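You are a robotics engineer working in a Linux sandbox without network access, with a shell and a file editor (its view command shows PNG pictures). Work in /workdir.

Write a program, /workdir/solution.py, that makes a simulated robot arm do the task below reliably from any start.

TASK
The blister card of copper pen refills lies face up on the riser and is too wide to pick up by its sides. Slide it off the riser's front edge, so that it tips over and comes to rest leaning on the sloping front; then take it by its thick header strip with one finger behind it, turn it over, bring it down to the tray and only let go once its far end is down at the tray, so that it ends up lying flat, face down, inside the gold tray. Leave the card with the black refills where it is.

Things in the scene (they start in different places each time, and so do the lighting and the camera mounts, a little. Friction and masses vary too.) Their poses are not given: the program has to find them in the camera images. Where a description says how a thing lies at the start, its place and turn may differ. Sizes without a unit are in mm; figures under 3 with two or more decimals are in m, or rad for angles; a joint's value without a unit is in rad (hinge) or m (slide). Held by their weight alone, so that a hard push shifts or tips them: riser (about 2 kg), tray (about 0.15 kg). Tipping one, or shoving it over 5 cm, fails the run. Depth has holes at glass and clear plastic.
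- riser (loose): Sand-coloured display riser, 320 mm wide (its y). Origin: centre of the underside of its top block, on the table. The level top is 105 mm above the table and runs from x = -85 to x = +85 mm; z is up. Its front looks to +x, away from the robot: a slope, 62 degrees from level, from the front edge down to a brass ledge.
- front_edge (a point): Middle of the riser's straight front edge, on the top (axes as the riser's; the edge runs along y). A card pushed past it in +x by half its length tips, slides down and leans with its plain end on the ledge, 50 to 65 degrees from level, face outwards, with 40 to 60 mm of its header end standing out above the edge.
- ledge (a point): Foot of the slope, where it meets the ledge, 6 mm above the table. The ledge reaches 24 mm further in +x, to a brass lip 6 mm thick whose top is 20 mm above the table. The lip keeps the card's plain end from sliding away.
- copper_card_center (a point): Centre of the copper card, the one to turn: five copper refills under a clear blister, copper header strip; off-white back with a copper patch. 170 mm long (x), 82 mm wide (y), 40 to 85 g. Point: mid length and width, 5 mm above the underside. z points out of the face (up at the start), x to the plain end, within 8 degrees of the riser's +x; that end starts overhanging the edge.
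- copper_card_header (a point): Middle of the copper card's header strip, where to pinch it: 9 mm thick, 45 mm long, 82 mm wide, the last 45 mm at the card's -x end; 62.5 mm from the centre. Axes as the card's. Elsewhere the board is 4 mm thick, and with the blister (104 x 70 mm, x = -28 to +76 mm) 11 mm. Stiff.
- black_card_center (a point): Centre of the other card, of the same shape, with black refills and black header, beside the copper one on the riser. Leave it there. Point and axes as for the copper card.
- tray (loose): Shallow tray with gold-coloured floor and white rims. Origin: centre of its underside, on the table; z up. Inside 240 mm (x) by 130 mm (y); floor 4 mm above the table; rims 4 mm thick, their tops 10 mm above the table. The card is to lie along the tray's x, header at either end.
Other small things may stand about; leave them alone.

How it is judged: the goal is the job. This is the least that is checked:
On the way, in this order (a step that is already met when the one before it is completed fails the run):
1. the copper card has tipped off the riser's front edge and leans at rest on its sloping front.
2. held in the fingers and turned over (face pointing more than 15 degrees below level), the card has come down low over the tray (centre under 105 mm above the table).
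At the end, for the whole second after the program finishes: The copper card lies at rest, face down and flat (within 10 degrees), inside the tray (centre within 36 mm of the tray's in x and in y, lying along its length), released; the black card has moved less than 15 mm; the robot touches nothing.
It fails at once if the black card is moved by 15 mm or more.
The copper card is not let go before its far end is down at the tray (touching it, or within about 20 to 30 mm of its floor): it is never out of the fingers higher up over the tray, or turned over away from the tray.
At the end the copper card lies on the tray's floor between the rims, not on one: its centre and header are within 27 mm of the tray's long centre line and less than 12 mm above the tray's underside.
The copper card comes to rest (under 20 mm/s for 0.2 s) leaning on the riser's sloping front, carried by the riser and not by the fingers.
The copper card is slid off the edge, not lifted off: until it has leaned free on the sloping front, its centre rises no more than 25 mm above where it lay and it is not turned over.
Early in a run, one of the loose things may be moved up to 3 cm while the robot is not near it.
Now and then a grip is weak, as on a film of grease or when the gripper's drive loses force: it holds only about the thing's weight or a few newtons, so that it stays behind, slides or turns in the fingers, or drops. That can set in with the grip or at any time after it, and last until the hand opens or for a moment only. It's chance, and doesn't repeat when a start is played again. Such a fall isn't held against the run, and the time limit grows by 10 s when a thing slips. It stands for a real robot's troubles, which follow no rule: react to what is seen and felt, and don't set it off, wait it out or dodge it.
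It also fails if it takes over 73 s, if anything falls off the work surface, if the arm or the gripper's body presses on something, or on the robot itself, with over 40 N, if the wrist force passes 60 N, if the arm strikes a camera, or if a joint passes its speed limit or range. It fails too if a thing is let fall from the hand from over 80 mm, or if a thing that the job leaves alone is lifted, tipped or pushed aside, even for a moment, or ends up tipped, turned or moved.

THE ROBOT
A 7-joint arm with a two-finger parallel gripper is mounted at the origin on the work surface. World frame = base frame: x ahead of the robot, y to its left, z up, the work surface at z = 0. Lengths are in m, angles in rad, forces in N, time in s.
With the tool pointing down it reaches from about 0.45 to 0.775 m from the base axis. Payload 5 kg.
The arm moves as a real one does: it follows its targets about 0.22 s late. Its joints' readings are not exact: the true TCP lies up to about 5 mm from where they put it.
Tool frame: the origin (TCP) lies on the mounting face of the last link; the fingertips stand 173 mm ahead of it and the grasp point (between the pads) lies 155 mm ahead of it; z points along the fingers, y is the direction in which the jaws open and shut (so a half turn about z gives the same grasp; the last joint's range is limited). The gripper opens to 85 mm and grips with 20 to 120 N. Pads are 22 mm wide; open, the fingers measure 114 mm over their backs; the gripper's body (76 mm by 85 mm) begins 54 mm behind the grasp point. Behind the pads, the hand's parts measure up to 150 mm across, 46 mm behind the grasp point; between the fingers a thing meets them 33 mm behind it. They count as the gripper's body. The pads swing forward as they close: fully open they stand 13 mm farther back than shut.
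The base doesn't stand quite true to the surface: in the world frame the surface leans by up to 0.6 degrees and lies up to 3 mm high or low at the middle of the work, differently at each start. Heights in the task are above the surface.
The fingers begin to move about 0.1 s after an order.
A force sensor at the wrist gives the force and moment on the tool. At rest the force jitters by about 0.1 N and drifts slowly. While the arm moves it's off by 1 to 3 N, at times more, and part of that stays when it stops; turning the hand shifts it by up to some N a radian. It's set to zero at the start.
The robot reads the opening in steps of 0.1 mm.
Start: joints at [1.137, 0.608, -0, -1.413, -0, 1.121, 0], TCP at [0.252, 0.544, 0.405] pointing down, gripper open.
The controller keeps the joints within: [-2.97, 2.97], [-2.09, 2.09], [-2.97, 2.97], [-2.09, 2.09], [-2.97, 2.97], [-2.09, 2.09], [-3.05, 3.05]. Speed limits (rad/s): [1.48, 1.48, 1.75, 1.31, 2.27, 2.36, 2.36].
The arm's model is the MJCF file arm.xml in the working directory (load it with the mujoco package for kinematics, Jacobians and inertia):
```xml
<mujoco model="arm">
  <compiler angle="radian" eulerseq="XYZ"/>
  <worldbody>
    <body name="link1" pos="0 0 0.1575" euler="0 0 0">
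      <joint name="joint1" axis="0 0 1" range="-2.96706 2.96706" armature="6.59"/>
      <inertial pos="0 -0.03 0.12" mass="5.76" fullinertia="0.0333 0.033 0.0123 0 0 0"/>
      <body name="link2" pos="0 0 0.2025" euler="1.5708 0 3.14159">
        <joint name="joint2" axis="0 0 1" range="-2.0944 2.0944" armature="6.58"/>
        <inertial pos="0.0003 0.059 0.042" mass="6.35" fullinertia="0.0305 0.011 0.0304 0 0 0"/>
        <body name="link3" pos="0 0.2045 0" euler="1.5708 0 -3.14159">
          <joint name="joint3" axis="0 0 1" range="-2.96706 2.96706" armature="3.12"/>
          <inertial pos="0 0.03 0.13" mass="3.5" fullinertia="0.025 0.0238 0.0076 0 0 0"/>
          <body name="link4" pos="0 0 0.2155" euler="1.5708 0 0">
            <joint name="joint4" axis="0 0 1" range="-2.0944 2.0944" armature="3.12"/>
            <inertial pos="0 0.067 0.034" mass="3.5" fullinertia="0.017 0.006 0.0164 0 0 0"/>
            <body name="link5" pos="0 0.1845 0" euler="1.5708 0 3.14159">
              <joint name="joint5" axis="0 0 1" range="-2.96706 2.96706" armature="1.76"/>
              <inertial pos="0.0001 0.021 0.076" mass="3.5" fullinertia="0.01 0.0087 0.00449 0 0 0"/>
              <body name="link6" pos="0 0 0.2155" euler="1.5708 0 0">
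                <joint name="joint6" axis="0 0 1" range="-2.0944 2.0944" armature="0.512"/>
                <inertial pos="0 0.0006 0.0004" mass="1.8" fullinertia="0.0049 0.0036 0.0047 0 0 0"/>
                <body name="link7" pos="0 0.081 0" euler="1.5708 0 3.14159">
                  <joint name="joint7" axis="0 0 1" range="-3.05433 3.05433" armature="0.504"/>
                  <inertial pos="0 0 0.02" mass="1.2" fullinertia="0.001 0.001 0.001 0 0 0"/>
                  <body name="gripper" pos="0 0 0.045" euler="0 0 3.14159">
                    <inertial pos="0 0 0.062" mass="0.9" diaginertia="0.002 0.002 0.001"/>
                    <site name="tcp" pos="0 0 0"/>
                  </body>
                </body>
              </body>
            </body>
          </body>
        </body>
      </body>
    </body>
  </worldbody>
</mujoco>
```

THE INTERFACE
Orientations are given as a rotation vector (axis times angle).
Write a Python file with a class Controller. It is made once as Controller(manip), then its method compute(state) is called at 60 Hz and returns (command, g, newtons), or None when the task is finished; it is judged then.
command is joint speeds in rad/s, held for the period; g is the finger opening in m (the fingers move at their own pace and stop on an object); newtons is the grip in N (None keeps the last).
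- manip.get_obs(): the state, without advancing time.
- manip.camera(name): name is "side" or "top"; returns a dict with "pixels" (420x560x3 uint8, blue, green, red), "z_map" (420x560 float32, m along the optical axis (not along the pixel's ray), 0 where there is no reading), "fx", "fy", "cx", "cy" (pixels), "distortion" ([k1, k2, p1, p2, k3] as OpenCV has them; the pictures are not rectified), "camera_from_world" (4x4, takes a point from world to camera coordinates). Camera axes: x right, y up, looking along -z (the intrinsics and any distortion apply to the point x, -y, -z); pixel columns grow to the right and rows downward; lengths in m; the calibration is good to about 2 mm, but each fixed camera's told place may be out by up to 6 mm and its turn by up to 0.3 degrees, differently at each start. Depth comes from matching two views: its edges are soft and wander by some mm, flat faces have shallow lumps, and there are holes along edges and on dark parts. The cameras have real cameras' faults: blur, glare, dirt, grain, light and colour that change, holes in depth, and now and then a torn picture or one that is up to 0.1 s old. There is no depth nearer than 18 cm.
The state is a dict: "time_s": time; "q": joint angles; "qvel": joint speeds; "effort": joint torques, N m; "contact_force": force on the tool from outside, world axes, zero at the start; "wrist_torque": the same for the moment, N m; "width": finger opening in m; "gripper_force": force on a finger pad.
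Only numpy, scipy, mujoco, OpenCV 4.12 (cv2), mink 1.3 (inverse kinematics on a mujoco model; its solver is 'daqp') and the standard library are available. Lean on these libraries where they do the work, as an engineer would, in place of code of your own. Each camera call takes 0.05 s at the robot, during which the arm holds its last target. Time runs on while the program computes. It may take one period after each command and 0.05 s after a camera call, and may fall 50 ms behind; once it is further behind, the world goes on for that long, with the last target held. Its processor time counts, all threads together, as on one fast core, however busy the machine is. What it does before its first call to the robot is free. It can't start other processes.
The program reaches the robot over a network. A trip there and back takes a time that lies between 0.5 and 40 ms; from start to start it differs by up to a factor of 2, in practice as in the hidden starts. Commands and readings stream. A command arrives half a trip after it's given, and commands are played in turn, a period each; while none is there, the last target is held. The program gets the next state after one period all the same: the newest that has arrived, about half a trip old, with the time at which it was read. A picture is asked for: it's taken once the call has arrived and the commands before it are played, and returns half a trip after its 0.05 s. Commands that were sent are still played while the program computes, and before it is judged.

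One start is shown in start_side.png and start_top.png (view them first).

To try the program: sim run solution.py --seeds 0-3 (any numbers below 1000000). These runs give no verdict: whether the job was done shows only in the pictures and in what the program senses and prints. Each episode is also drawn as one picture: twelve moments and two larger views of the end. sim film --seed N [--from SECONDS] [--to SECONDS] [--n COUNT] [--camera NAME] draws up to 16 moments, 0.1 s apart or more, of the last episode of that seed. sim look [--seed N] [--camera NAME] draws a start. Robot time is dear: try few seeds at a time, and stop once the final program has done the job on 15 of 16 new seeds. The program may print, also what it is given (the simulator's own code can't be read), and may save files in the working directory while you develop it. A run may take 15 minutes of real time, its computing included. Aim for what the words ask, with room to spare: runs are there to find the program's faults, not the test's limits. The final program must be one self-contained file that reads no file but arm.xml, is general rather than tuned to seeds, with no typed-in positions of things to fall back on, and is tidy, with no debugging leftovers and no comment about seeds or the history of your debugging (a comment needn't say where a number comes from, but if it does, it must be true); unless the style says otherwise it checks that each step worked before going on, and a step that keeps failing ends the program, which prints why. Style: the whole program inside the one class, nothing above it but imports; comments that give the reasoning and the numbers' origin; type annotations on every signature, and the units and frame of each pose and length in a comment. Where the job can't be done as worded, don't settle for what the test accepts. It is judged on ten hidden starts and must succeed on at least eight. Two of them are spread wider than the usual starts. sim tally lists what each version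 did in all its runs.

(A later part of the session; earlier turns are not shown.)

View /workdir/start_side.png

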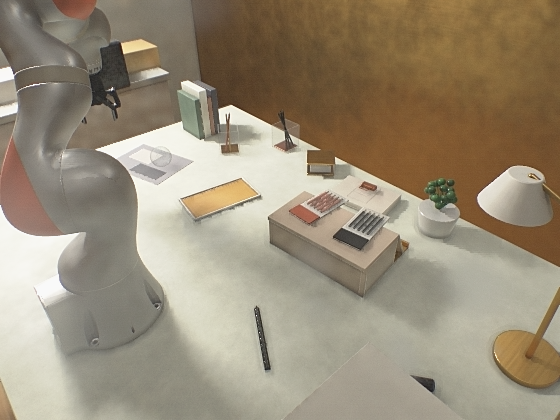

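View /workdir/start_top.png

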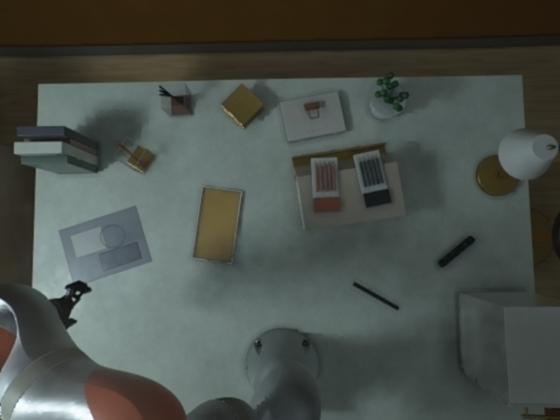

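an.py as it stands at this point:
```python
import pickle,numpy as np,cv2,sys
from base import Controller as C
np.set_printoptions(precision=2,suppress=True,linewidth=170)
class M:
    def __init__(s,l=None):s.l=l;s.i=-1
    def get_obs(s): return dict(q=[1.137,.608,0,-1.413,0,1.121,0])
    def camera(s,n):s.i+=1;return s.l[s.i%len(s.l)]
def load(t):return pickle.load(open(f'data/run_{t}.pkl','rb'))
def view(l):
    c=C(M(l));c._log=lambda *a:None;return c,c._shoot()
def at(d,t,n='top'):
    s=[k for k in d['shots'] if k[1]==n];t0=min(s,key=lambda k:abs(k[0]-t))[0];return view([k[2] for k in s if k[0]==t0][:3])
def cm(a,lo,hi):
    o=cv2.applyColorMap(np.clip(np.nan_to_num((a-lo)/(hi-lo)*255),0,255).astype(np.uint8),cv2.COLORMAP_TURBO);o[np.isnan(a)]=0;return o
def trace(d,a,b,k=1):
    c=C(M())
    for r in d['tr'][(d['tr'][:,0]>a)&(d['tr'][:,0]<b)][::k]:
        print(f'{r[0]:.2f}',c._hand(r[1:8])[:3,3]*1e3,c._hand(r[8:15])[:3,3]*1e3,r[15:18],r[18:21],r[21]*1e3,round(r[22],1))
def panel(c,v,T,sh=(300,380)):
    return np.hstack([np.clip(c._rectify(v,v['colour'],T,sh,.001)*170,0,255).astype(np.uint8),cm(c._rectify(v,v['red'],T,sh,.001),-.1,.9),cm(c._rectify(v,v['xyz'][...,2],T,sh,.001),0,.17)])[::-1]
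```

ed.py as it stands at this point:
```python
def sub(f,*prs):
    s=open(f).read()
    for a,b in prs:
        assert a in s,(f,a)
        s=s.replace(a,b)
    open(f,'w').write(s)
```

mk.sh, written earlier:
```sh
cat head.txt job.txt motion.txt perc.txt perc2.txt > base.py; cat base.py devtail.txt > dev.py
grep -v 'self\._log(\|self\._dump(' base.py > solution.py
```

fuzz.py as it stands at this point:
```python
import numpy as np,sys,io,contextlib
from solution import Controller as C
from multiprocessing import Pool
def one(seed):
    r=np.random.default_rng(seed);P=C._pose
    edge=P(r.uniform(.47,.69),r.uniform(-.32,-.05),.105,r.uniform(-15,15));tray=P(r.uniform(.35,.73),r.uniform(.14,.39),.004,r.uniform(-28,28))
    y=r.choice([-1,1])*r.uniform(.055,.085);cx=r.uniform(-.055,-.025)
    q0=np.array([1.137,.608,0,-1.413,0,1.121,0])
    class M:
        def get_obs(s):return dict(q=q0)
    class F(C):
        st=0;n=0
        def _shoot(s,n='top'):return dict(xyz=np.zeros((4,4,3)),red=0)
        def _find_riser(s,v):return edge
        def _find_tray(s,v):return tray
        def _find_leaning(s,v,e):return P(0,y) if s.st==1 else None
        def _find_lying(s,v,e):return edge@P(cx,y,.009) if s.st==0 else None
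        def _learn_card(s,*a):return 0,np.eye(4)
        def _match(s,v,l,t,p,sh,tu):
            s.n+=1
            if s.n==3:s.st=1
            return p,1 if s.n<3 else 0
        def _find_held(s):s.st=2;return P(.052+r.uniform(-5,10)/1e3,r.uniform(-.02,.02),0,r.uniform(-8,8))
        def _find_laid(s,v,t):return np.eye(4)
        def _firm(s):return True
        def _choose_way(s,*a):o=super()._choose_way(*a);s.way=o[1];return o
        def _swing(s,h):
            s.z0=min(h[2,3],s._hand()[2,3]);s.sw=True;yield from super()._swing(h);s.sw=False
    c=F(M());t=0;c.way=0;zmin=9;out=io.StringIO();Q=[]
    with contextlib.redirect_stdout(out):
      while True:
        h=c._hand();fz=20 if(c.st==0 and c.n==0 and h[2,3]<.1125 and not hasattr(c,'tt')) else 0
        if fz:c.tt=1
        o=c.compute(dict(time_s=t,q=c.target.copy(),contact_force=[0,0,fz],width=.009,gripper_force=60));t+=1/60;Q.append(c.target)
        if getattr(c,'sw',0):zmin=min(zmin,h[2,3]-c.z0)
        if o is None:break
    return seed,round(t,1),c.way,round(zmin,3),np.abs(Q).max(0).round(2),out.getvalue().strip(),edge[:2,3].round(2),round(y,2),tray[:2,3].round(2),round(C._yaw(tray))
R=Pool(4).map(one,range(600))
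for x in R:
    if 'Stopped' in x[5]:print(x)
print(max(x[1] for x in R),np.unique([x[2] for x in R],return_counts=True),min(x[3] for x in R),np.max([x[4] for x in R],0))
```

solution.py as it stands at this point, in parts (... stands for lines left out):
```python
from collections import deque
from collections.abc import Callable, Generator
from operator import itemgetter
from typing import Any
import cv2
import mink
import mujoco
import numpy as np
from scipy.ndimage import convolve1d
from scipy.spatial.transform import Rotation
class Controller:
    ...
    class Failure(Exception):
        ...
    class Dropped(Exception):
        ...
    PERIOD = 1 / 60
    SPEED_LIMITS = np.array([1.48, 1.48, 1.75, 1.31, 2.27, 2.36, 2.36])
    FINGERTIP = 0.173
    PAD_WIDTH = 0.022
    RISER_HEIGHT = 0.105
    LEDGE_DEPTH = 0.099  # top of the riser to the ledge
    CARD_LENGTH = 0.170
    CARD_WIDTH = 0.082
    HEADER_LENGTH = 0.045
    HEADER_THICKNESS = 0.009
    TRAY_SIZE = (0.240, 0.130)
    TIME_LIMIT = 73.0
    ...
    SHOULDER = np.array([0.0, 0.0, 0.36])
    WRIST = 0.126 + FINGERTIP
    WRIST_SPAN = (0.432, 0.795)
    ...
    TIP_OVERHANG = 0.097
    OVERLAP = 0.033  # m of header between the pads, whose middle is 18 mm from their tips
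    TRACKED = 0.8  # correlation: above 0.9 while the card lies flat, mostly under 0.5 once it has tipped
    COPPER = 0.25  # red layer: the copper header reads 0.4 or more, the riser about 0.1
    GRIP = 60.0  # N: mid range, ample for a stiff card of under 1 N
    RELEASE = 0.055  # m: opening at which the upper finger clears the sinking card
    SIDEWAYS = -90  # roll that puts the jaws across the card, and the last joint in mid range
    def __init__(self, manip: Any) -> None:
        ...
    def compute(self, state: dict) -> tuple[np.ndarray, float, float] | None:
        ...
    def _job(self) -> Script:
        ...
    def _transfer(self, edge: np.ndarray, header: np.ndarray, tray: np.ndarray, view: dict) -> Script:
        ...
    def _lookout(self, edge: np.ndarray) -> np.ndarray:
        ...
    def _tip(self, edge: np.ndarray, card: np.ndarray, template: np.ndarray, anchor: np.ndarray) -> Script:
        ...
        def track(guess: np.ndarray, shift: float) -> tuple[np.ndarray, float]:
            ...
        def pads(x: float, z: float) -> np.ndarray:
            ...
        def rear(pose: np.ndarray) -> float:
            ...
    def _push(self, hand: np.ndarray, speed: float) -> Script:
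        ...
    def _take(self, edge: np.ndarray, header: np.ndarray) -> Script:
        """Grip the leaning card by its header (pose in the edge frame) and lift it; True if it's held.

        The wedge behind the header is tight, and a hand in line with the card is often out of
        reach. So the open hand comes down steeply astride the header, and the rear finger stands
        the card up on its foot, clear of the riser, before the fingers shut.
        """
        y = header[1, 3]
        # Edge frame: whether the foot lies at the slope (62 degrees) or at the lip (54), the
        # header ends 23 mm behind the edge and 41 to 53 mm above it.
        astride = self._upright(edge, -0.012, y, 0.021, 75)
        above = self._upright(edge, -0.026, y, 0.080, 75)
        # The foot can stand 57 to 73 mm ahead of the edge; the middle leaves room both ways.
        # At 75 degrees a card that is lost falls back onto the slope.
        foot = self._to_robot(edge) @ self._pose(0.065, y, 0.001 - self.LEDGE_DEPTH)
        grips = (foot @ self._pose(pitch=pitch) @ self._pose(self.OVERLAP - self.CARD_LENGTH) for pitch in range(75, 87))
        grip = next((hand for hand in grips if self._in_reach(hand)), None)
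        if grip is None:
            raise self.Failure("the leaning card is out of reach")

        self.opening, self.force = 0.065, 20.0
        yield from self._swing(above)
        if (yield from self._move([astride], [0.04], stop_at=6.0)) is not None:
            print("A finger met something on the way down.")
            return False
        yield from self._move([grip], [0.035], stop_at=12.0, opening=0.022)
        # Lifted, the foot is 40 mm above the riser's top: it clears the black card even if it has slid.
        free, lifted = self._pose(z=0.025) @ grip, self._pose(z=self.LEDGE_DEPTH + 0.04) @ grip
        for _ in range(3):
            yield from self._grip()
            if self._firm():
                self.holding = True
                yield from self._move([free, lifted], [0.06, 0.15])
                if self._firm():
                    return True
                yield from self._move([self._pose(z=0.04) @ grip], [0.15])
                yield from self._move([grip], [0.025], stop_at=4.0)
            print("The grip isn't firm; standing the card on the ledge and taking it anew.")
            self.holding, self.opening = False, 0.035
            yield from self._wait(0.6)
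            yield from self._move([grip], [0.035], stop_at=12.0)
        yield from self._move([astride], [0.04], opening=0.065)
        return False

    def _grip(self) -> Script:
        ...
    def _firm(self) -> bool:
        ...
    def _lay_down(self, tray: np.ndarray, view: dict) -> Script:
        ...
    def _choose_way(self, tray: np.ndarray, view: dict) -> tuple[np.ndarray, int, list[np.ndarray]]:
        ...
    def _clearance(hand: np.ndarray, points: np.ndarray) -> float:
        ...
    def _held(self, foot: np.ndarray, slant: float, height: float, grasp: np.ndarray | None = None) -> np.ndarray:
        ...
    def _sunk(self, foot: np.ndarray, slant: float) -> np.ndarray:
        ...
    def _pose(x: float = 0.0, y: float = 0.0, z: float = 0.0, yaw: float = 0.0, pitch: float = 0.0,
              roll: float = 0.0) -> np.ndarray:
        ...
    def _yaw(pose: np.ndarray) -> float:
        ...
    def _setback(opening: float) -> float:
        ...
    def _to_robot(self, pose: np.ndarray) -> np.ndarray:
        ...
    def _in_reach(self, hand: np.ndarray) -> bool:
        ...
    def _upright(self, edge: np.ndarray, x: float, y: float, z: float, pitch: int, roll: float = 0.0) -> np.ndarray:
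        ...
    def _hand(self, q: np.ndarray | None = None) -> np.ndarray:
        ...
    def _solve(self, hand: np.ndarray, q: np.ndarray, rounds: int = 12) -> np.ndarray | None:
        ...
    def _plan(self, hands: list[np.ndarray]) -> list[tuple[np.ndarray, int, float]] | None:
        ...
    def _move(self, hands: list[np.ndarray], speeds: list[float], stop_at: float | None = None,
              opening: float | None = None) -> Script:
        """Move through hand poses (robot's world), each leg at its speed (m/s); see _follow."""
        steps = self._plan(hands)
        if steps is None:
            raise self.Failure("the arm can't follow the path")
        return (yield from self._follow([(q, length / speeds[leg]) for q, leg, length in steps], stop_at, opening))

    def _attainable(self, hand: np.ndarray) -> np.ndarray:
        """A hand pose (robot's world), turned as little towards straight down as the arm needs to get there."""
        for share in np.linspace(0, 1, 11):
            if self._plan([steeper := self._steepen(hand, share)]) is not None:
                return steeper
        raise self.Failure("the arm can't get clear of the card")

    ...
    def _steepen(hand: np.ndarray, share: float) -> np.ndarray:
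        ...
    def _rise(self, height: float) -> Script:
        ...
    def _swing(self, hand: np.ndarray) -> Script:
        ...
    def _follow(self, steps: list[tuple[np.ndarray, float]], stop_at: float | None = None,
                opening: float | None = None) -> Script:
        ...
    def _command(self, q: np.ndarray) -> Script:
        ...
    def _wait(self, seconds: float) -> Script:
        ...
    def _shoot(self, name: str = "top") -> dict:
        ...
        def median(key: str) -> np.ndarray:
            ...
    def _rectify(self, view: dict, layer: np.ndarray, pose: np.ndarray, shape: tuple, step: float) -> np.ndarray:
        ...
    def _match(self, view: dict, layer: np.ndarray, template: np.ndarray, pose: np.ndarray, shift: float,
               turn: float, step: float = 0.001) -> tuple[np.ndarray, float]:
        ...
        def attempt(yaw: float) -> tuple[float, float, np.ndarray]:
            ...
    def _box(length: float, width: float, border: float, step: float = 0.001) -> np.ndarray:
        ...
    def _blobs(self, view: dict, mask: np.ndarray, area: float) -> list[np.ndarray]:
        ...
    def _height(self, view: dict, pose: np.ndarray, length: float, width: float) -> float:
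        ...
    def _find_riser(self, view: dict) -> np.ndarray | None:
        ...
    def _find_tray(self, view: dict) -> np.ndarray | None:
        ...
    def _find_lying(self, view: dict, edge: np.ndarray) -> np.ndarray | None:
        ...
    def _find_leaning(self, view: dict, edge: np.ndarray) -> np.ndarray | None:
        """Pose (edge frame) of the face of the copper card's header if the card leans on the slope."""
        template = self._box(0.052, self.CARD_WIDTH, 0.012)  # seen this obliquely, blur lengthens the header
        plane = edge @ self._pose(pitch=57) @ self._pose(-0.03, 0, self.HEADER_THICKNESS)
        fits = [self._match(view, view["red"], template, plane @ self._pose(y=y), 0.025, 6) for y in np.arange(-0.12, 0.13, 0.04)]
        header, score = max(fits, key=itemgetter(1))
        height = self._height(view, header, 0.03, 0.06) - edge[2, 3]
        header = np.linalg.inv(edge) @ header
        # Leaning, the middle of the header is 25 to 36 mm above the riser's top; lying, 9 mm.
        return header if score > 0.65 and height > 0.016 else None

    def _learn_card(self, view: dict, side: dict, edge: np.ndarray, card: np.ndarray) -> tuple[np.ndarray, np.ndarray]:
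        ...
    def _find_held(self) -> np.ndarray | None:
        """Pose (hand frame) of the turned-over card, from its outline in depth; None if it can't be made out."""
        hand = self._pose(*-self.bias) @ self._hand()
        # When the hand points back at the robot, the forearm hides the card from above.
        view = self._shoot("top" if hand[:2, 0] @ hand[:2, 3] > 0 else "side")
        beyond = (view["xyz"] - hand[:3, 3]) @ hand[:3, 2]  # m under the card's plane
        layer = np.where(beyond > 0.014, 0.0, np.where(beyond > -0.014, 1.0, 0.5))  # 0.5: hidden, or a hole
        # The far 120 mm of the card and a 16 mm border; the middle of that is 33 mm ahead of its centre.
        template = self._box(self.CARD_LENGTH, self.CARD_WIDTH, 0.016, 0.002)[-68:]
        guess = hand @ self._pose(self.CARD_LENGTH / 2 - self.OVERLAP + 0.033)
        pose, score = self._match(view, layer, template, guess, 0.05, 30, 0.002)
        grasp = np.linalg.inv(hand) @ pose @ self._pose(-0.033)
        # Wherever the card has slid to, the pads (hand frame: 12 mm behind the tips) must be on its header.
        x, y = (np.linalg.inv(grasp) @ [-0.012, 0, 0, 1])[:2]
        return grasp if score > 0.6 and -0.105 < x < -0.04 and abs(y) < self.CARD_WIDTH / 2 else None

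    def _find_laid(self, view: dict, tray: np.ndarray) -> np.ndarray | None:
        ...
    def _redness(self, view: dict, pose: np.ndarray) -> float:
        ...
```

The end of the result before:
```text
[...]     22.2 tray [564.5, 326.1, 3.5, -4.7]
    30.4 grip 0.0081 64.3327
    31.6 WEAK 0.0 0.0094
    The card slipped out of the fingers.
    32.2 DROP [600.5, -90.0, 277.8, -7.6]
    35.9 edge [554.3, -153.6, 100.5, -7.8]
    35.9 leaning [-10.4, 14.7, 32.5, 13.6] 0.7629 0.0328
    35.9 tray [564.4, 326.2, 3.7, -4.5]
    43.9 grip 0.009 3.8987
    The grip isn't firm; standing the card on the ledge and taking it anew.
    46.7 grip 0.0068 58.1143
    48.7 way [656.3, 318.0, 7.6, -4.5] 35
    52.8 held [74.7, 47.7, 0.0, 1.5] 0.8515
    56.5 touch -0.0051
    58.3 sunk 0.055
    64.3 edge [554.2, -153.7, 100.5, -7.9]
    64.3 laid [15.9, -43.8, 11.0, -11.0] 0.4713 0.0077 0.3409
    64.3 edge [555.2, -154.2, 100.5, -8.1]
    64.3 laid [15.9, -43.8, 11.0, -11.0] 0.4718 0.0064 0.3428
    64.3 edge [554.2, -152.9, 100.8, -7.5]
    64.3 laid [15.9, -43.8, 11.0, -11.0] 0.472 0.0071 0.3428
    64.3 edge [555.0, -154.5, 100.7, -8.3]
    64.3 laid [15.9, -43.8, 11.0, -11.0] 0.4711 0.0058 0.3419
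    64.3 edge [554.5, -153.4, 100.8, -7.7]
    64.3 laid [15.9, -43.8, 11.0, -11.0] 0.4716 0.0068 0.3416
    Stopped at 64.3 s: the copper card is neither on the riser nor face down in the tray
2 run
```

```bash
cd /workdir; python - <<'E'
from an import *
d=load('7d4c6f');T=[s for s in d['shots'] if s[1]=='top'];print([round(s[0],1) for s in T])
for s in T:s[2]['z_map']=s[2]['z_map'].astype(np.float32)
c,v=at(d,35.9);e=c._find_riser(v)
cv2.imwrite('pics/o.png',cv2.resize(panel(c,v,e,(300,380)),None,fx=1.5,fy=1.5))
E
sim film --seed 15 --from 31.4 --to 32.9 --n 12 --camera side
```

View /workdir/pics/o.png

```text
[0.0, 2.7, 22.2, 35.9, 52.8, 64.3, 64.3, 64.3, 64.3, 64.3]
picture: /workdir/pics/part_1_15.png
```

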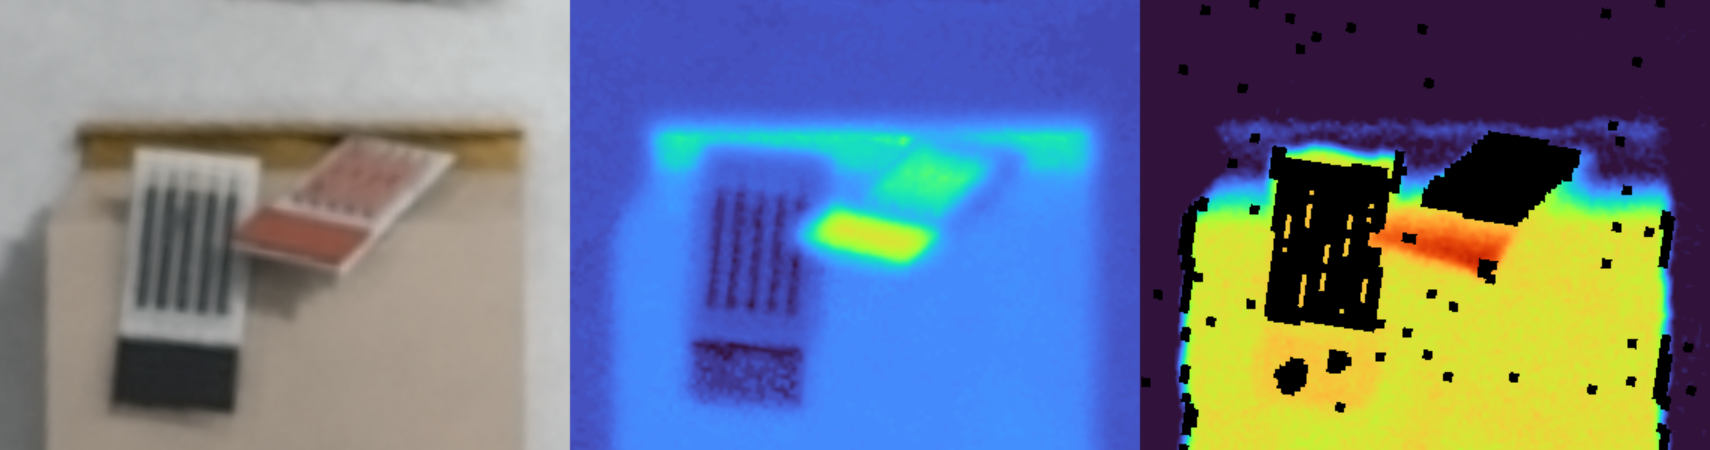

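```bash
cd /workdir; python - <<'E'
from ed import sub
sub('perc2.txt',("0.025, 6) for y in","0.025, 30) for y in"),
("-0.105 < x < -0.04 and abs(y) < self.CARD_WIDTH / 2 else","-0.11 < x < -0.04 and abs(y) < (self.CARD_WIDTH + self.PAD_WIDTH) / 2 else"))
sub('job.txt',("        y = header[1, 3]\n","""        # A dropped card may lean askew on one corner and rock upright once it's touched, which swings
        # the header above its foot; aiming halfway down the card meets the header in either case.
        askew = abs(header[1, 0]) > np.sin(np.radians(8))
        y = (header @ self._pose(0.07 if askew else 0.0))[1, 3]
"""))
m=open('motion.txt').read()
a=m.index("    def _attainable");b=m.index("    def _swing")
m=m[:a]+'''    def _attainable(self, hand: np.ndarray, upright: bool = False) -> np.ndarray:
        """A hand pose (robot's world) that the arm can get to, turned about its fingertips towards
        straight down: as little as possible or, if upright, as much."""
        turn = Rotation.align_vectors([0, 0, -1], hand[:3, 0])[0]
        for share in np.linspace(1, 0, 11) if upright else np.linspace(0, 1, 11):
            turned = hand.copy()
            turned[:3, :3] = (turn**share).as_matrix() @ hand[:3, :3]
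            if self._plan([turned]) is not None:
                return turned
        raise self.Failure("the arm can't get clear of the card")

    def _rise(self, height: float) -> Script:
        """Take the fingertips straight up to a height (m, robot's world), turning the fingers downwards."""
        hand = self._hand()
        hand[2, 3] = max(height, hand[2, 3])
        yield from self._move([self._attainable(hand, upright=True)], [0.25])

'''+m[b:]
open('motion.txt','w').write(m)
E
sh mk.sh; OMP_NUM_THREADS=1 python fuzz.py; python - <<'E'
from an import *
import glob,time
for f in glob.glob('data/run_*.pkl'):
    d=pickle.load(open(f,'rb'));o=[]
    for t,n,k in [s for s in d['shots'] if s[1]=='top' and s[0]>1]:
        if t>46 and len(o)>1 and o[-1][0]==round(t):continue
        k['z_map']=k['z_map'].astype(np.float32);c,v=view([k]);e=c._find_riser(v)
        if e is None:continue
        t0=time.time();h=c._find_leaning(v,e);dt=time.time()-t0
        o.append((round(t),'-' if h is None else f'y{h[1,3]*1e3:.0f} a{np.degrees(np.arcsin(h[1,0])):.0f}', 'L' if c._find_lying(v,e) is not None else ''))
    print(f[9:15],o[:5],round(dt,2))
E
```

```text
(520, 42.2, 35, np.float64(-0.0), array([2.  , 1.26, 0.96, 2.05, 1.02, 1.39, 1.45]), "Stopped at 42.2 s: the arm can't get clear of the card", array([ 0.53, -0.21]), np.float64(0.06), array([0.46, 0.33]), -14)
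48.9 (array([35, 40, 45, 50, 55]), array([404,  59,  57,  54,  26])) -0.0 [2.12 1.49 1.09 2.07 1.08 2.07 2.6 ]
f9d2e7 [(3, '-', 'L'), (20, 'y70 a-0', ''), (34, '-', '')] 0.2
e9ac22 [(3, '-', 'L'), (21, 'y72 a-0', ''), (34, '-', ''), (47, '-', '')] 0.21
441a93 [(3, '-', 'L'), (21, 'y57 a1', ''), (34, '-', ''), (46, '-', '')] 0.2
ad90a9 [(3, '-', 'L'), (21, 'y-61 a-2', ''), (35, '-', ''), (47, '-', '')] 0.19
97f7a4 [(3, '-', 'L'), (22, 'y-71 a-0', ''), (45, '-', ''), (57, '-', '')] 0.21
75a796 [(3, '-', 'L'), (3, '-', 'L'), (3, '-', 'L'), (19, 'y88 a-1', ''), (19, 'y87 a-1', '')] 0.2
2210c6 [(3, '-', 'L'), (21, 'y68 a-3', ''), (34, '-', '')] 0.2
ac1fe3 [(3, '-', 'L'), (21, 'y-75 a1', ''), (36, '-', ''), (47, '-', '')] 0.2
ce538c [(3, '-', 'L'), (21, 'y-74 a-1', ''), (46, '-', '')] 0.2
92f8ed [(3, '-', 'L'), (21, 'y69 a-0', ''), (35, '-', ''), (46, '-', '')] 0.21
2a8f37 [(3, '-', 'L'), (20, 'y-63 a0', ''), (34, '-', ''), (46, '-', '')] 0.2
44e7a4 [(2, '-', 'L'), (22, 'y89 a-2', ''), (36, '-', ''), (47, '-', '')] 0.19
7d4c6f [(3, '-', 'L'), (22, 'y70 a3', ''), (36, 'y15 a28', ''), (53, '-', ''), (64, '-', '')] 0.2
dc4b64 [(3, '-', 'L'), (21, 'y-66 a2', ''), (35, '-', ''), (46, '-', '')] 0.2
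c1d35c [(3, '-', 'L'), (21, 'y89 a-0', ''), (36, '-', '')] 0.2
37f02d [(3, '-', 'L'), (21, 'y70 a1', ''), (35, '-', ''), (47, '-', '')] 0.21
57dfd2 [(3, '-', 'L'), (21, 'y80 a-1', ''), (36, '-', ''), (48, '-', '')] 0.2
0b565e [(3, '-', 'L'), (3, '-', 'L'), (3, '-', 'L'), (5, '-', '')] 0.19
c89b4e [(3, '-', 'L'), (21, 'y67 a-4', ''), (35, '-', ''), (47, '-', '')] 0.2
203473 [(3, '-', 'L'), (22, 'y-70 a-1', ''), (36, '-', ''), (48, '-', '')] 0.21
```

```bash
cd /workdir; sed -e 's/^R=Pool.*/one(520);sys.exit()/' -e 's/        def _firm/        def _solve(s,h,q,rounds=12):\n            o=super()._solve(h,q,rounds)\n            if o is None and s.st==2:print(q.round(2),s.arm.q.round(2),s.reach_task.compute_error(s.arm).round(4),h[:3,3].round(3),file=sys.stderr)\n            return o\n        def _firm/' fuzz.py > f1.py; python f1.py
```

```text
[ 1.93  1.02 -0.94 -2.07 -0.29  0.31  0.27] [ 1.89  0.95 -0.94 -2.07 -0.23  0.32  0.14] [-0.0008 -0.     -0.0001 -0.      0.0004 -0.    ] [0.377 0.328 0.114]
[ 1.94  1.04 -0.95 -2.07 -0.29  0.31  0.28] [ 1.91  0.97 -0.95 -2.07 -0.23  0.32  0.16] [-0.001  -0.     -0.0002 -0.      0.0005 -0.    ] [0.377 0.328 0.114]
[ 1.95  1.05 -0.95 -2.07 -0.29  0.31  0.29] [ 1.92  0.99 -0.96 -2.07 -0.23  0.32  0.17] [-0.0012 -0.     -0.0002 -0.      0.0006 -0.    ] [0.377 0.328 0.114]
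[ 1.96  1.06 -0.96 -2.07 -0.29  0.31  0.3 ] [ 1.94  1.01 -0.97 -2.07 -0.23  0.32  0.19] [-0.0013 -0.     -0.0002 -0.      0.0007 -0.    ] [0.377 0.328 0.114]
[ 1.97  1.08 -0.96 -2.07 -0.29  0.31  0.3 ] [ 1.95  1.03 -0.98 -2.07 -0.22  0.32  0.2 ] [-0.0013  0.     -0.0003 -0.      0.0007 -0.    ] [0.377 0.328 0.114]
[ 1.98  1.09 -0.97 -2.07 -0.28  0.31  0.31] [ 1.97  1.05 -0.98 -2.07 -0.22  0.32  0.21] [-0.0013  0.     -0.0002  0.      0.0007 -0.    ] [0.377 0.328 0.114]
[ 1.98  1.1  -0.97 -2.07 -0.28  0.31  0.32] [ 1.98  1.07 -0.99 -2.07 -0.22  0.32  0.23] [-0.0012  0.     -0.0002  0.      0.0006 -0.    ] [0.377 0.328 0.114]
[ 1.99  1.12 -0.98 -2.07 -0.28  0.31  0.33] [ 2.    1.09 -1.   -2.07 -0.22  0.32  0.24] [-0.001   0.0001 -0.0002  0.      0.0005 -0.    ] [0.377 0.328 0.114]
[ 2.    1.13 -0.98 -2.07 -0.28  0.31  0.34] [ 2.01  1.11 -1.01 -2.07 -0.21  0.32  0.25] [-0.0008  0.0001 -0.0001  0.      0.0004 -0.    ] [0.377 0.328 0.114]
[ 2.01  1.14 -0.99 -2.07 -0.28  0.31  0.35] [ 2.02  1.13 -1.01 -2.07 -0.21  0.32  0.27] [-0.0005  0.     -0.0001  0.      0.0002 -0.    ] [0.377 0.328 0.114]
[ 2.03  1.14 -1.01 -2.07 -0.27  0.32  0.33] [ 2.04  1.13 -1.03 -2.07 -0.21  0.33  0.26] [-0.0016  0.0001 -0.0003  0.      0.0008 -0.    ] [0.377 0.328 0.124]
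```

```bash
cd /workdir; python - <<'E'
from ed import sub
sub('motion.txt',("            if self._plan([turned]) is not None:","            if self._in_reach(turned) and self._plan([turned]) is not None:"))
sub('fuzz.py',("range(600)","range(1200)"))
E
sh mk.sh; OMP_NUM_THREADS=1 python fuzz.py; cat solution.py; awk 'length>125' solution.py
```

```text
49.1 (array([35, 40, 45, 50, 55]), array([789, 126, 112, 118,  55])) -0.0 [2.12 1.5  1.09 2.07 1.08 2.07 2.63]
from collections import deque
from collections.abc import Callable, Generator
from operator import itemgetter
from typing import Any

import cv2
import mink
import mujoco
import numpy as np
from scipy.ndimage import convolve1d
from scipy.spatial.transform import Rotation


class Controller:
    """Tips the copper card off the riser, takes it by its header and lays it face down in the tray.

    The job is a generator that yields one joint-speed command per period.

    Poses are 4x4 matrices in m; angles are in degrees unless they are joint values (rad).
    Frames:
      camera's world  the world as the top camera's calibration has it (some mm off);
      robot's world   the world as the joint readings have it; self.bias leads there;
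      edge            origin in the middle of the riser's front edge, axes as the riser's;
      tray            origin in the middle of its floor, x along it, z up;
      foot            origin where the card's plain end is to meet the tray's floor, z up,
                      x from the header's place to the plain end's;
      card            origin at its centre, x to the plain end, z out of the face;
      hand            origin between the shut fingertips, x along the fingers, z across the jaws,
                      so that a held card has the hand's axes.
    Arguments named edge and tray are those frames' poses in the camera's world; foot and hand are
    poses in the robot's world.
    """

    Script = Generator[np.ndarray, None, Any]

    class Failure(Exception):
        """A step has failed for good; the message says why."""

    class Dropped(Exception):
        """The fingers have lost the card."""

    # From the task's description (m, s, rad/s).
    PERIOD = 1 / 60
    SPEED_LIMITS = np.array([1.48, 1.48, 1.75, 1.31, 2.27, 2.36, 2.36])
    FINGERTIP = 0.173
    PAD_WIDTH = 0.022
    RISER_HEIGHT = 0.105
    LEDGE_DEPTH = 0.099  # top of the riser to the ledge
    CARD_LENGTH = 0.170
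    CARD_WIDTH = 0.082
    HEADER_LENGTH = 0.045
    HEADER_THICKNESS = 0.009
    TRAY_SIZE = (0.240, 0.130)
    TIME_LIMIT = 73.0

    # From arm.xml (m): the wrist centre lies 126 mm behind the TCP, and the elbow's range keeps it
    # 0.412 to 0.82 m from the shoulder; the span used leaves room for the paths between key poses.
    SHOULDER = np.array([0.0, 0.0, 0.36])
    WRIST = 0.126 + FINGERTIP
    WRIST_SPAN = (0.432, 0.795)

    # Overhang (m) at which the push stops. In a rigid-body model of card and riser, 93 to 105 mm
    # lands the card on the ledge. The pads' friction holds the header down while they push, so
    # the card doesn't tip by itself at 85 mm, and from about 110 mm it jumps the lip.
    TIP_OVERHANG = 0.097
    OVERLAP = 0.033  # m of header between the pads, whose middle is 18 mm from their tips
    TRACKED = 0.8  # correlation: above 0.9 while the card lies flat, mostly under 0.5 once it has tipped
    COPPER = 0.25  # red layer: the copper header reads 0.4 or more, the riser about 0.1
    GRIP = 60.0  # N: mid range, ample for a stiff card of under 1 N
    RELEASE = 0.055  # m: opening at which the upper finger clears the sinking card
    SIDEWAYS = -90  # roll that puts the jaws across the card, and the last joint in mid range

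    def __init__(self, manip: Any) -> None:
        cv2.setNumThreads(1)
        self.manip = manip
        model = mujoco.MjModel.from_xml_path("arm.xml")
        self.arm = mink.Configuration(model)
        self.reach_task = mink.FrameTask("tcp", "site", position_cost=1.0, orientation_cost=0.5)
        # Only the two roll joints have a preference: it settles the elbow, and keeps the wrist from
        # spinning where it passes its straight position.
        self.posture_task = mink.PostureTask(model, cost=np.array([0, 0, 2e-3, 0, 3e-3, 0, 0]))
        self.posture_task.set_target(np.zeros(7))
        self.limits = [mink.ConfigurationLimit(model, min_distance_from_limits=0.025)]
        self.joint_range = model.jnt_range[:, 1] - 0.025  # rad, the same either way
        # Of the two ways round, this one keeps the last joint in range through the half roll at a far tray.
        self.tcp_in_hand = np.array([[0, 0, 1, -self.FINGERTIP], [-1, 0, 0, 0], [0, -1, 0, 0], [0, 0, 0, 1.0]])

        self.state = manip.get_obs()
        self.target = np.array(self.state["q"], float)  # rad: the sum of all commands so far
        self.opening = 0.034  # m
        self.force = 20.0  # N
        self.holding = False
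        self.overhang = self.TIP_OVERHANG  # m: aim of the next tipping push
        self.forces = deque(maxlen=12)  # N, world axes: the latest wrist readings
        self.bias = np.zeros(3)  # m: robot's world minus camera's world, learnt by touch
        self.side_offset = np.zeros(3)  # m: the side camera's world minus the top camera's
        self.rays = {}  # per camera: each pixel's direction, undistorted
        self.script = self._job()

    def compute(self, state: dict) -> tuple[np.ndarray, float, float] | None:
        """One period's joint speeds (rad/s), opening (m) and grip (N); None when the job is over."""
        self.state = state
        self.forces.append(np.array(state["contact_force"]))
        try:
            return next(self.script), self.opening, self.force
        except StopIteration:
            return None
        except self.Failure as failure:
            print(f"Stopped at {state['time_s']:.1f} s: {failure}")
            return None

    # ------------------------------------------------------------------ the job

    def _job(self) -> Script:
        """Look, do whatever the card's state calls for, and look again."""
        for _ in range(3):
            if (edge := self._find_riser(self._shoot())) is not None:
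                break
        else:
            raise self.Failure("can't find the riser")
        yield from self._swing(self._lookout(edge))
        tray = card = None
        for _ in range(8):
            # Things may have been moved, so each round measures them afresh.
            side, view = self._shoot("side"), self._shoot()
            if (seen := self._find_riser(view)) is not None:
                edge = seen
            if (header := self._find_leaning(view, edge)) is not None:
                if (seen := self._find_tray(view)) is not None:
                    tray = seen
                if tray is not None:
                    laid = yield from self._transfer(edge, header, tray, view)
                    # Getting to the lookout takes up to 5 s; so late, that could only spoil a job well done.
                    if laid and self.state["time_s"] > self.TIME_LIMIT - 7:
                        print("The card is laid down, but there's no time left to look at it.")
                        return
                    yield from self._swing(self._lookout(edge))
            elif (card := self._find_lying(view, edge)) is not None:
                yield from self._tip(edge, card, *self._learn_card(view, side, edge, card))
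            elif tray is not None and (card := self._find_laid(view, tray)) is not None:
                # Between the rims the card has 24 mm of room each way sideways and 35 mm lengthways.
                if abs(card[1, 3]) + 0.0625 * abs(card[1, 0]) > 0.027 or abs(card[0, 3]) > 0.036:
                    raise self.Failure("the card lies face down, but on the tray's rim")
                print("The card lies face down in the tray.")
                return
        if header is not None:
            raise self.Failure("can't find the tray" if tray is None else "can't keep hold of the card")
        if card is not None:
            raise self.Failure("the card won't tip")
        raise self.Failure("the copper card is neither on the riser nor face down in the tray")

    def _transfer(self, edge: np.ndarray, header: np.ndarray, tray: np.ndarray, view: dict) -> Script:
        """One try at taking the leaning card (header: pose in the edge frame) to the tray.

        Ends with the hand raised; True if the card was let go in the tray.
        """
        laid = False
        try:
            if (yield from self._take(edge, header)):
                yield from self._lay_down(tray, view)
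                laid = True
        except self.Dropped:
            print("The card slipped out of the fingers.")
            self.holding, self.opening = False, self.RELEASE
            yield from self._wait(0.4)
        yield from self._rise(0.25)
        return laid

    def _lookout(self, edge: np.ndarray) -> np.ndarray:
        """Hand pose (robot's world) on the way to the riser, drawn in so that the wrist hides none of it."""
        heading = np.arctan2(edge[1, 3], edge[0, 3])
        return self._pose(0.28 * np.cos(heading), 0.28 * np.sin(heading), 0.395, self._yaw(edge), 90, self.SIDEWAYS)

    def _tip(self, edge: np.ndarray, card: np.ndarray, template: np.ndarray, anchor: np.ndarray) -> Script:
        """Push the card (pose in the camera's world) off the edge; ends at the lookout.

        The fingers stand apart across the header's end, which squares the card as it slides.
        template and anchor are _learn_card's. The lengths below are m in the edge frame.
        """
        start = np.linalg.inv(edge) @ card
        y = (start @ self._pose(-0.05))[1, 3]

        def track(guess: np.ndarray, shift: float) -> tuple[np.ndarray, float]:
            """The card's pose (edge frame) within shift m of a guess (edge frame), and the match's score."""
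            side = self._shoot("side")
            pose, score = self._match(side, side["red"], template, edge @ guess @ anchor, shift, 6)
            return np.linalg.inv(edge) @ pose @ np.linalg.inv(anchor), score

        def pads(x: float, z: float) -> np.ndarray:
            """Hand pose (robot's world) with the pads' front lower corners at x, z (m, edge frame)."""
            hand = self._upright(edge, x - self.PAD_WIDTH / 2, y, z, 90)
            corner = hand @ self._pose(-self._setback(self.opening), 0, self.PAD_WIDTH / 2)
            hand[:3, 3] += (self._to_robot(edge) @ [x, y, z, 1])[:3] - corner[:3, 3]
            return hand @ self._pose(roll=self.SIDEWAYS)

        def rear(pose: np.ndarray) -> float:
            """x (m, edge frame) at which the first pad, 23 mm off centre, meets a card (edge frame)."""
            return pose[0, 3] - pose[0, 0] * self.CARD_LENGTH / 2 - 0.023 * abs(pose[1, 0])

        # Pads 17 to 25 mm off centre still both meet the header if the hand is 15 mm to one side.
        self.opening, self.force = 0.034, 40.0

        # The header is 9 mm thick, about what the calibration may be out by: feel for its top.
        # Until then the best guess lies midway between the cameras, and near the nominal height.
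        if not self.bias.any():
            self.bias = np.append(self.side_offset[:2] / 2, 0.75 * (self.RISER_HEIGHT - edge[2, 3]))
        x, top = rear(start) + 0.032, self.HEADER_THICKNESS
        yield from self._swing(pads(x, top + 0.04))
        yield from self._move([pads(x, top + 0.012)], [0.08])
        # The contact is stiff (some 60 N per mm of travel), hence the crawl.
        touch = yield from self._move([pads(x, top - 0.015)], [0.005], stop_at=2.5)
        if touch is None:
            raise self.Failure("felt nothing where the header should be")
        self.bias[2] += touch[2, 3] - pads(x, top)[2, 3]

        low, behind = 0.003, rear(start) - 0.020  # down behind the card, 3 mm clear of the riser
        yield from self._move([pads(x, top + 0.012), pads(behind, top + 0.012), pads(behind, top + 0.003)], [0.06, 0.1, 0.05])
        now, score = track(start, 0.04)
        if score > self.TRACKED and np.linalg.norm(now[:2, 3] - start[:2, 3]) > 0.007:
            print("The card has been moved; looking again.")
            yield from self._move([pads(behind, 0.05)], [0.15])
            yield from self._swing(self._lookout(edge))
            return
        if (yield from self._move([pads(behind, low)], [0.01], stop_at=5.0)) is not None:
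            raise self.Failure("met something behind the card")

        # Stop short of the tipping point and see how far the card really is: it now lies against
        # the pads, which ties the camera's x to the arm's.
        for x in np.array([0.072, 0.080, 0.088]) - self.CARD_LENGTH:
            yield from self._push(pads(x, low), 0.03)
            now, score = track(self._pose(x + self.CARD_LENGTH / 2, y, start[2, 3], self._yaw(start) / 2), 0.02)
            if score < self.TRACKED:  # it has tipped already
                break
            if now[0, 3] > start[0, 3] + 0.005:
                self.bias += edge[:3, 0] * (x - rear(now))
                break

        for _ in range(3):
            x = self.overhang - self.CARD_LENGTH
            self.overhang += 0.004
            yield from self._push(pads(x, low), 0.02)
            yield from self._move([pads(x - 0.006, low)], [0.03])  # frees the header from the pads
            yield from self._wait(0.3)
            now, score = track(self._pose(x + self.CARD_LENGTH / 2, now[1, 3], start[2, 3]), 0.01)
            if score < self.TRACKED:
                break
        yield from self._move([pads(x - 0.02, 0.02), pads(x - 0.03, 0.05)], [0.1, 0.15])
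        yield from self._swing(self._lookout(edge))

    def _push(self, hand: np.ndarray, speed: float) -> Script:
        """Slide the card at speed (m/s) until the hand is at a pose (robot's world); it takes under 1 N."""
        if (yield from self._move([hand], [speed], stop_at=8.0)) is not None:
            raise self.Failure("the card won't slide")

    def _take(self, edge: np.ndarray, header: np.ndarray) -> Script:
        """Grip the leaning card by its header (pose in the edge frame) and lift it; True if it's held.

        The wedge behind the header is tight, and a hand in line with the card is often out of
        reach. So the open hand comes down steeply astride the header, and the rear finger stands
        the card up on its foot, clear of the riser, before the fingers shut.
        """
        # A dropped card may lean askew on one corner and rock upright once it's touched, which swings
        # the header above its foot; aiming halfway down the card meets the header in either case.
        askew = abs(header[1, 0]) > np.sin(np.radians(8))
        y = (header @ self._pose(0.07 if askew else 0.0))[1, 3]
        # Edge frame: whether the foot lies at the slope (62 degrees) or at the lip (54), the
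        # header ends 23 mm behind the edge and 41 to 53 mm above it.
        astride = self._upright(edge, -0.012, y, 0.021, 75)
        above = self._upright(edge, -0.026, y, 0.080, 75)
        # The foot can stand 57 to 73 mm ahead of the edge; the middle leaves room both ways.
        # At 75 degrees a card that is lost falls back onto the slope.
        foot = self._to_robot(edge) @ self._pose(0.065, y, 0.001 - self.LEDGE_DEPTH)
< truncated lines 274-519 >
...lf.target] + [q for q, _ in steps])
        spans = np.maximum([span for _, span in steps], (np.abs(np.diff(knots, axis=0)) / (0.6 * self.SPEED_LIMITS)).max(1))
        times = np.concatenate([[0.0], np.cumsum(spans + 1e-6)])
        window = np.hanning(29)[1:-1]  # 0.45 s: rounds the start, the corners and the stop
        ticks = np.arange(-13, times[-1] / self.PERIOD + 15) * self.PERIOD
        path = np.column_stack([np.interp(ticks, times, joint) for joint in knots.T])
        path = convolve1d(path, window / window.sum(), axis=0, mode="nearest")
        openings = np.linspace(self.opening, self.opening if opening is None else opening, len(path))
        rest = np.mean(self.forces, axis=0)
        for tick in range(len(path) + 24):  # the arm follows 0.22 s late; 0.4 s lets it settle
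            if stop_at and np.linalg.norm(self.forces[-1] - rest) > stop_at:
                touch = np.array(self.state["q"])
                # The target has run ahead of the arm: put it as far behind, which brakes at once.
                back = np.clip(2 * touch - self.target, -self.joint_range, self.joint_range)
                for q in [back] * 6 + [touch] * 12:
                    yield from self._command(q)
                return self._hand(touch)
            index = min(tick, len(path) - 1)
            self.opening = float(openings[index])
            yield from self._command(path[index])
        return None

    def _command(self, q: np.ndarray) -> Script:
        """One period's command towards joint angles q (rad)."""
        speed = np.clip((q - self.target) / self.PERIOD, -0.7 * self.SPEED_LIMITS, 0.7 * self.SPEED_LIMITS)
        self.target = self.target + speed * self.PERIOD
        yield speed
        if self.holding and self.state["width"] < 0.003:
            raise self.Dropped

    def _wait(self, seconds: float) -> Script:
        """Hold the target."""
        for _ in range(round(seconds / self.PERIOD)):
            yield from self._command(self.target)

    # ------------------------------------------------------------------ vision

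    def _shoot(self, name: str = "top") -> dict:
        """A camera's view, as the median of three pictures (outvotes a torn or stale one).

        Layers, per pixel: "xyz" (m, camera's world; NaN in holes), "colour" (BGR,
        table = 1, which cancels the light's colour), "red" and "gold" (log colour ratios,
        which cancel shade).
        """
        shots = [self.manip.camera(name) for _ in range(3)]
        cam = shots[0]

        def median(key: str) -> np.ndarray:
            """Pixel by pixel, the middle one of the three pictures' values."""
            a, b, c = (s[key] for s in shots)
            return np.maximum(np.minimum(a, b), np.minimum(np.maximum(a, b), c)).astype(np.float32)

        intrinsics = np.array([[cam["fx"], 0, cam["cx"]], [0, cam["fy"], cam["cy"]], [0, 0, 1]])
        distortion = np.asarray(cam["distortion"], float)
        from_world = np.diag([1.0, -1.0, -1.0, 1.0]) @ cam["camera_from_world"]  # OpenCV's axes
        if name == "side":
            from_world = from_world @ self._pose(*self.side_offset)
        depth, colour = median("z_map"), median("pixels")
        if name not in self.rays:
            pixels = np.indices(depth.shape, float)[::-1].reshape(2, -1).T.copy()
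            flat = cv2.undistortPoints(pixels[:, None], intrinsics, distortion).reshape(*depth.shape, 2)
            self.rays[name] = np.dstack([flat, np.ones(depth.shape)])
        depth[depth <= 0] = np.nan
        xyz = ((self.rays[name] * depth[..., None] - from_world[:3, 3]) @ from_world[:3, :3]).astype(np.float32)
        table = np.abs(xyz[..., 2]) < 0.015
        colour /= np.maximum(np.median(colour[table][::7], axis=0), 1.0)
        blue, green, red = np.moveaxis(np.log(colour + 0.05), 2, 0)
        return {"intrinsics": intrinsics, "distortion": distortion, "from_world": from_world, "xyz": xyz,
                "colour": colour, "red": red - green, "gold": (red + green) / 2 - blue}

    def _rectify(self, view: dict, layer: np.ndarray, pose: np.ndarray, shape: tuple, step: float) -> np.ndarray:
        """Sample a layer on the xy plane of pose (camera's world), centred on it.

        Rows run along the pose's x, columns along its y, step m apart.
        """
        rows, cols = shape[:2]
        to_plane = np.array([[0, step, -step * (rows - 1) / 2], [step, 0, -step * (cols - 1) / 2],
                             [0, 0, 0], [0, 0, 1]])
        to_camera = (view["from_world"] @ pose @ to_plane)[:3]
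        maps = cv2.initUndistortRectifyMap(view["intrinsics"], view["distortion"], np.linalg.inv(to_camera),
                                           np.eye(3), (cols, rows), cv2.CV_32FC1)
        return cv2.remap(np.ascontiguousarray(layer, np.float32), *maps, cv2.INTER_LINEAR)

    def _match(self, view: dict, layer: np.ndarray, template: np.ndarray, pose: np.ndarray, shift: float,
               turn: float, step: float = 0.001) -> tuple[np.ndarray, float]:
        """Slide (up to shift m) and turn (up to turn degrees) a template in the xy plane of pose.

        Returns the best pose (camera's world) and its normalised correlation.
        """
        pad = round(shift / step)
        shape = (template.shape[0] + 2 * pad, template.shape[1] + 2 * pad)

        def attempt(yaw: float) -> tuple[float, float, np.ndarray]:
            """Score, yaw (degrees) and pose (camera's world) of the best shift at one yaw."""
            turned = pose @ self._pose(yaw=yaw)
            scores = cv2.matchTemplate(self._rectify(view, layer, turned, shape, step), template,
                                       cv2.TM_CCOEFF_NORMED)
            _, score, _, (col, row) = cv2.minMaxLoc(scores)
            return score, yaw, turned @ self._pose((row - pad) * step, (col - pad) * step)

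        coarse = max(map(attempt, np.arange(-turn, turn + 0.1, 3.0)), key=itemgetter(0))
        score, _, best = max(map(attempt, coarse[1] + np.arange(-1.5, 1.6, 0.5)), key=itemgetter(0))
        return best, score

    @staticmethod
    def _box(length: float, width: float, border: float, step: float = 0.001) -> np.ndarray:
        """Template of a bright rectangle (m, along x and y) in a dark border (m)."""
        return np.pad(np.ones((round(length / step), round(width / step)), np.float32), round(border / step))

    def _blobs(self, view: dict, mask: np.ndarray, area: float) -> list[np.ndarray]:
        """Poses (camera's world; x along the long side, away from the robot) of the mask's
        patches whose outline has roughly the given area (m^2)."""
        mask = cv2.morphologyEx(mask.astype(np.uint8), cv2.MORPH_CLOSE, np.ones((3, 3)))
        count, labels, stats, _ = cv2.connectedComponentsWithStats(
            cv2.morphologyEx(mask, cv2.MORPH_OPEN, np.ones((3, 3))))
        poses = []
        for label in 1 + np.flatnonzero(stats[1:, cv2.CC_STAT_AREA] > 100):
            points = view["xyz"][labels == label]
            points = points[np.isfinite(points[:, 2])]
            if len(points) < 50:
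                continue
            (x, y), (a, b), yaw = cv2.minAreaRect(points[:, :2].copy())
            if 0.4 * area < a * b < 2.0 * area:
                yaw = (yaw + (90 if a < b else 0) + 90) % 180 - 90
                poses.append(self._pose(x, y, float(np.median(points[:, 2])), yaw))
        return poses

    def _height(self, view: dict, pose: np.ndarray, length: float, width: float) -> float:
        """Median z (m, camera's world) seen in a rectangle (m) round pose; NaN if it's all holes."""
        z = self._rectify(view, view["xyz"][..., 2], pose, (round(length / 0.003), round(width / 0.003)), 0.003)
        z = z[np.isfinite(z)]
        return float(np.median(z)) if z.size else np.nan

    def _find_riser(self, view: dict) -> np.ndarray | None:
        """Pose (camera's world) of the middle of the riser's front edge."""
        z = view["xyz"][..., 2]
        # The cards and the slope blur the front, so the outline is fitted to the rear 130 mm of
        # the top: a 20 mm border and 110 mm of top, whose middle lies 125 mm behind the edge.
        template = self._box(0.170, 0.320, 0.020, 0.002)[:65]
        top = np.where(np.isnan(z), 0.5, np.clip(z / self.RISER_HEIGHT, 0, 1))
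        fits = []
        for blob in self._blobs(view, np.abs(z - self.RISER_HEIGHT) < 0.025, 0.170 * 0.320):
            guess = blob @ self._pose(yaw=90 if blob[:2, 1] @ blob[:2, 3] > 0 else -90) @ self._pose(-0.06)
            fits.append(self._match(view, top, template, guess, 0.04, 9, 0.002))
        pose, score = max(fits, key=itemgetter(1), default=(None, 0.0))
        if score < 0.7:
            return None
        pose[2, 3] = self._height(view, pose @ self._pose(-0.025), 0.024, 0.28)  # behind the cards
        pose, _ = self._match(view, top, self._box(0.170, 0.320, 0.020)[:130], pose, 0.004, 0)
        return pose @ self._pose(0.125)

    def _find_tray(self, view: dict) -> np.ndarray | None:
        """Pose (camera's world) of the middle of the tray's floor, x pointing away from the robot."""
        # The table reads 0 in the gold layer.
        gold = (view["gold"] > 0.25) & (np.abs(view["xyz"][..., 2]) < 0.025)
        template = self._box(*self.TRAY_SIZE, 0.020, 0.002)
        fits = [self._match(view, view["gold"], template, blob, 0.04, 9, 0.002)
                for blob in self._blobs(view, gold, np.prod(self.TRAY_SIZE))]
        pose, score = max(fits, key=itemgetter(1), default=(None, 0.0))
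        return pose if score > 0.7 else None

    def _find_lying(self, view: dict, edge: np.ndarray) -> np.ndarray | None:
        """Pose (camera's world) of the copper card if it lies face up on the riser's top."""
        template = self._box(self.HEADER_LENGTH, self.CARD_WIDTH, 0.010)
        header, score = self._match(view, view["red"], template, edge @ self._pose(-0.08, 0, self.HEADER_THICKNESS), 0.125, 12)
        height = self._height(view, header, 0.03, 0.06) - edge[2, 3]
        # The height rules out the brass ledge; a header that is all depth holes (NaN) passes.
        if score < 0.7 or self._redness(view, header) < self.COPPER or abs(height - self.HEADER_THICKNESS) > 0.012:
            return None
        return header @ self._pose((self.CARD_LENGTH - self.HEADER_LENGTH) / 2)

    def _find_leaning(self, view: dict, edge: np.ndarray) -> np.ndarray | None:
        """Pose (edge frame) of the face of the copper card's header if the card leans on the slope."""
        template = self._box(0.052, self.CARD_WIDTH, 0.012)  # seen this obliquely, blur lengthens the header
        plane = edge @ self._pose(pitch=57) @ self._pose(-0.03, 0, self.HEADER_THICKNESS)
        fits = [self._match(view, view["red"], template, plane @ self._pose(y=y), 0.025, 30) for y in np.arange(-0.12, 0.13, 0.04)]
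        header, score = max(fits, key=itemgetter(1))
        height = self._height(view, header, 0.03, 0.06) - edge[2, 3]
        header = np.linalg.inv(edge) @ header
        # Leaning, the middle of the header is 25 to 36 mm above the riser's top; lying, 9 mm.
        return header if score > 0.65 and height > 0.016 else None

    def _learn_card(self, view: dict, side: dict, edge: np.ndarray, card: np.ndarray) -> tuple[np.ndarray, np.ndarray]:
        """The side camera's template of the lying card's refills, and its pose in the card frame.

        The wrist hides the card from the top camera during the push, but not from the side one.
        Finding the same refills in both views also brings the side camera into the top one's world
        (the frame of edge and card).
        """
        blister = card @ self._pose(0.026, 0, -0.002)
        lift = np.nan_to_num(self._height(side, edge @ self._pose(-0.085), 0.14, 0.28) - edge[2, 3])
        guess = self._pose(z=lift) @ blister
        seen, score = self._match(side, side["colour"][..., 1],
                                  self._rectify(view, view["colour"][..., 1], blister, (108, 72), 0.001), guess, 0.025, 0)
        offset = (seen if score > 0.5 else guess)[:3, 3] - blister[:3, 3]
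        self.side_offset += offset
        anchor = self._pose(0.057, 0, -0.002)  # the refills' tips: the hand hides their other ends
        return self._rectify(side, side["red"], self._pose(*offset) @ card @ anchor, (48, 72), 0.001), anchor

    def _find_held(self) -> np.ndarray | None:
        """Pose (hand frame) of the turned-over card, from its outline in depth; None if it can't be made out."""
        hand = self._pose(*-self.bias) @ self._hand()
        # When the hand points back at the robot, the forearm hides the card from above.
        view = self._shoot("top" if hand[:2, 0] @ hand[:2, 3] > 0 else "side")
        beyond = (view["xyz"] - hand[:3, 3]) @ hand[:3, 2]  # m under the card's plane
        layer = np.where(beyond > 0.014, 0.0, np.where(beyond > -0.014, 1.0, 0.5))  # 0.5: hidden, or a hole
        # The far 120 mm of the card and a 16 mm border; the middle of that is 33 mm ahead of its centre.
        template = self._box(self.CARD_LENGTH, self.CARD_WIDTH, 0.016, 0.002)[-68:]
        guess = hand @ self._pose(self.CARD_LENGTH / 2 - self.OVERLAP + 0.033)
        pose, score = self._match(view, layer, template, guess, 0.05, 30, 0.002)
        grasp = np.linalg.inv(hand) @ pose @ self._pose(-0.033)
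        # Wherever the card has slid to, the pads (hand frame: 12 mm behind the tips) must be on its header.
        x, y = (np.linalg.inv(grasp) @ [-0.012, 0, 0, 1])[:2]
        return grasp if score > 0.6 and -0.11 < x < -0.04 and abs(y) < (self.CARD_WIDTH + self.PAD_WIDTH) / 2 else None

    def _find_laid(self, view: dict, tray: np.ndarray) -> np.ndarray | None:
        """Pose (tray frame, x roughly the tray's) of the card if it lies face down on the tray."""
        template = self._box(self.CARD_LENGTH, self.CARD_WIDTH, 0.010, 0.002)
        card, score = self._match(view, -view["gold"], template, tray @ self._pose(z=0.011), 0.044, 24, 0.002)
        # Face up, the copper header would show at one end. The back's copper patch is near the middle.
        ends = max(self._redness(view, card @ self._pose(x)) for x in (-0.066, 0.066))
        middle = max(self._redness(view, card @ self._pose(x)) for x in (-0.02, 0.02))
        return np.linalg.inv(tray) @ card if score > 0.5 and ends < self.COPPER and middle > ends + 0.1 else None

    def _redness(self, view: dict, pose: np.ndarray) -> float:
        """Mean of the red layer over 20 mm by 20 mm round a pose (camera's world)."""
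        return float(self._rectify(view, view["red"], pose, (20, 20), 0.001).mean())
        yield from self._move([pads(x, top + 0.012), pads(behind, top + 0.012), pads(behind, top + 0.003)], [0.06, 0.1, 0.05])
        header, score = self._match(view, view["red"], template, edge @ self._pose(-0.08, 0, self.HEADER_THICKNESS), 0.125, 12)
        fits = [self._match(view, view["red"], template, plane @ self._pose(y=y), 0.025, 30) for y in np.arange(-0.12, 0.13, 0.04)]
```

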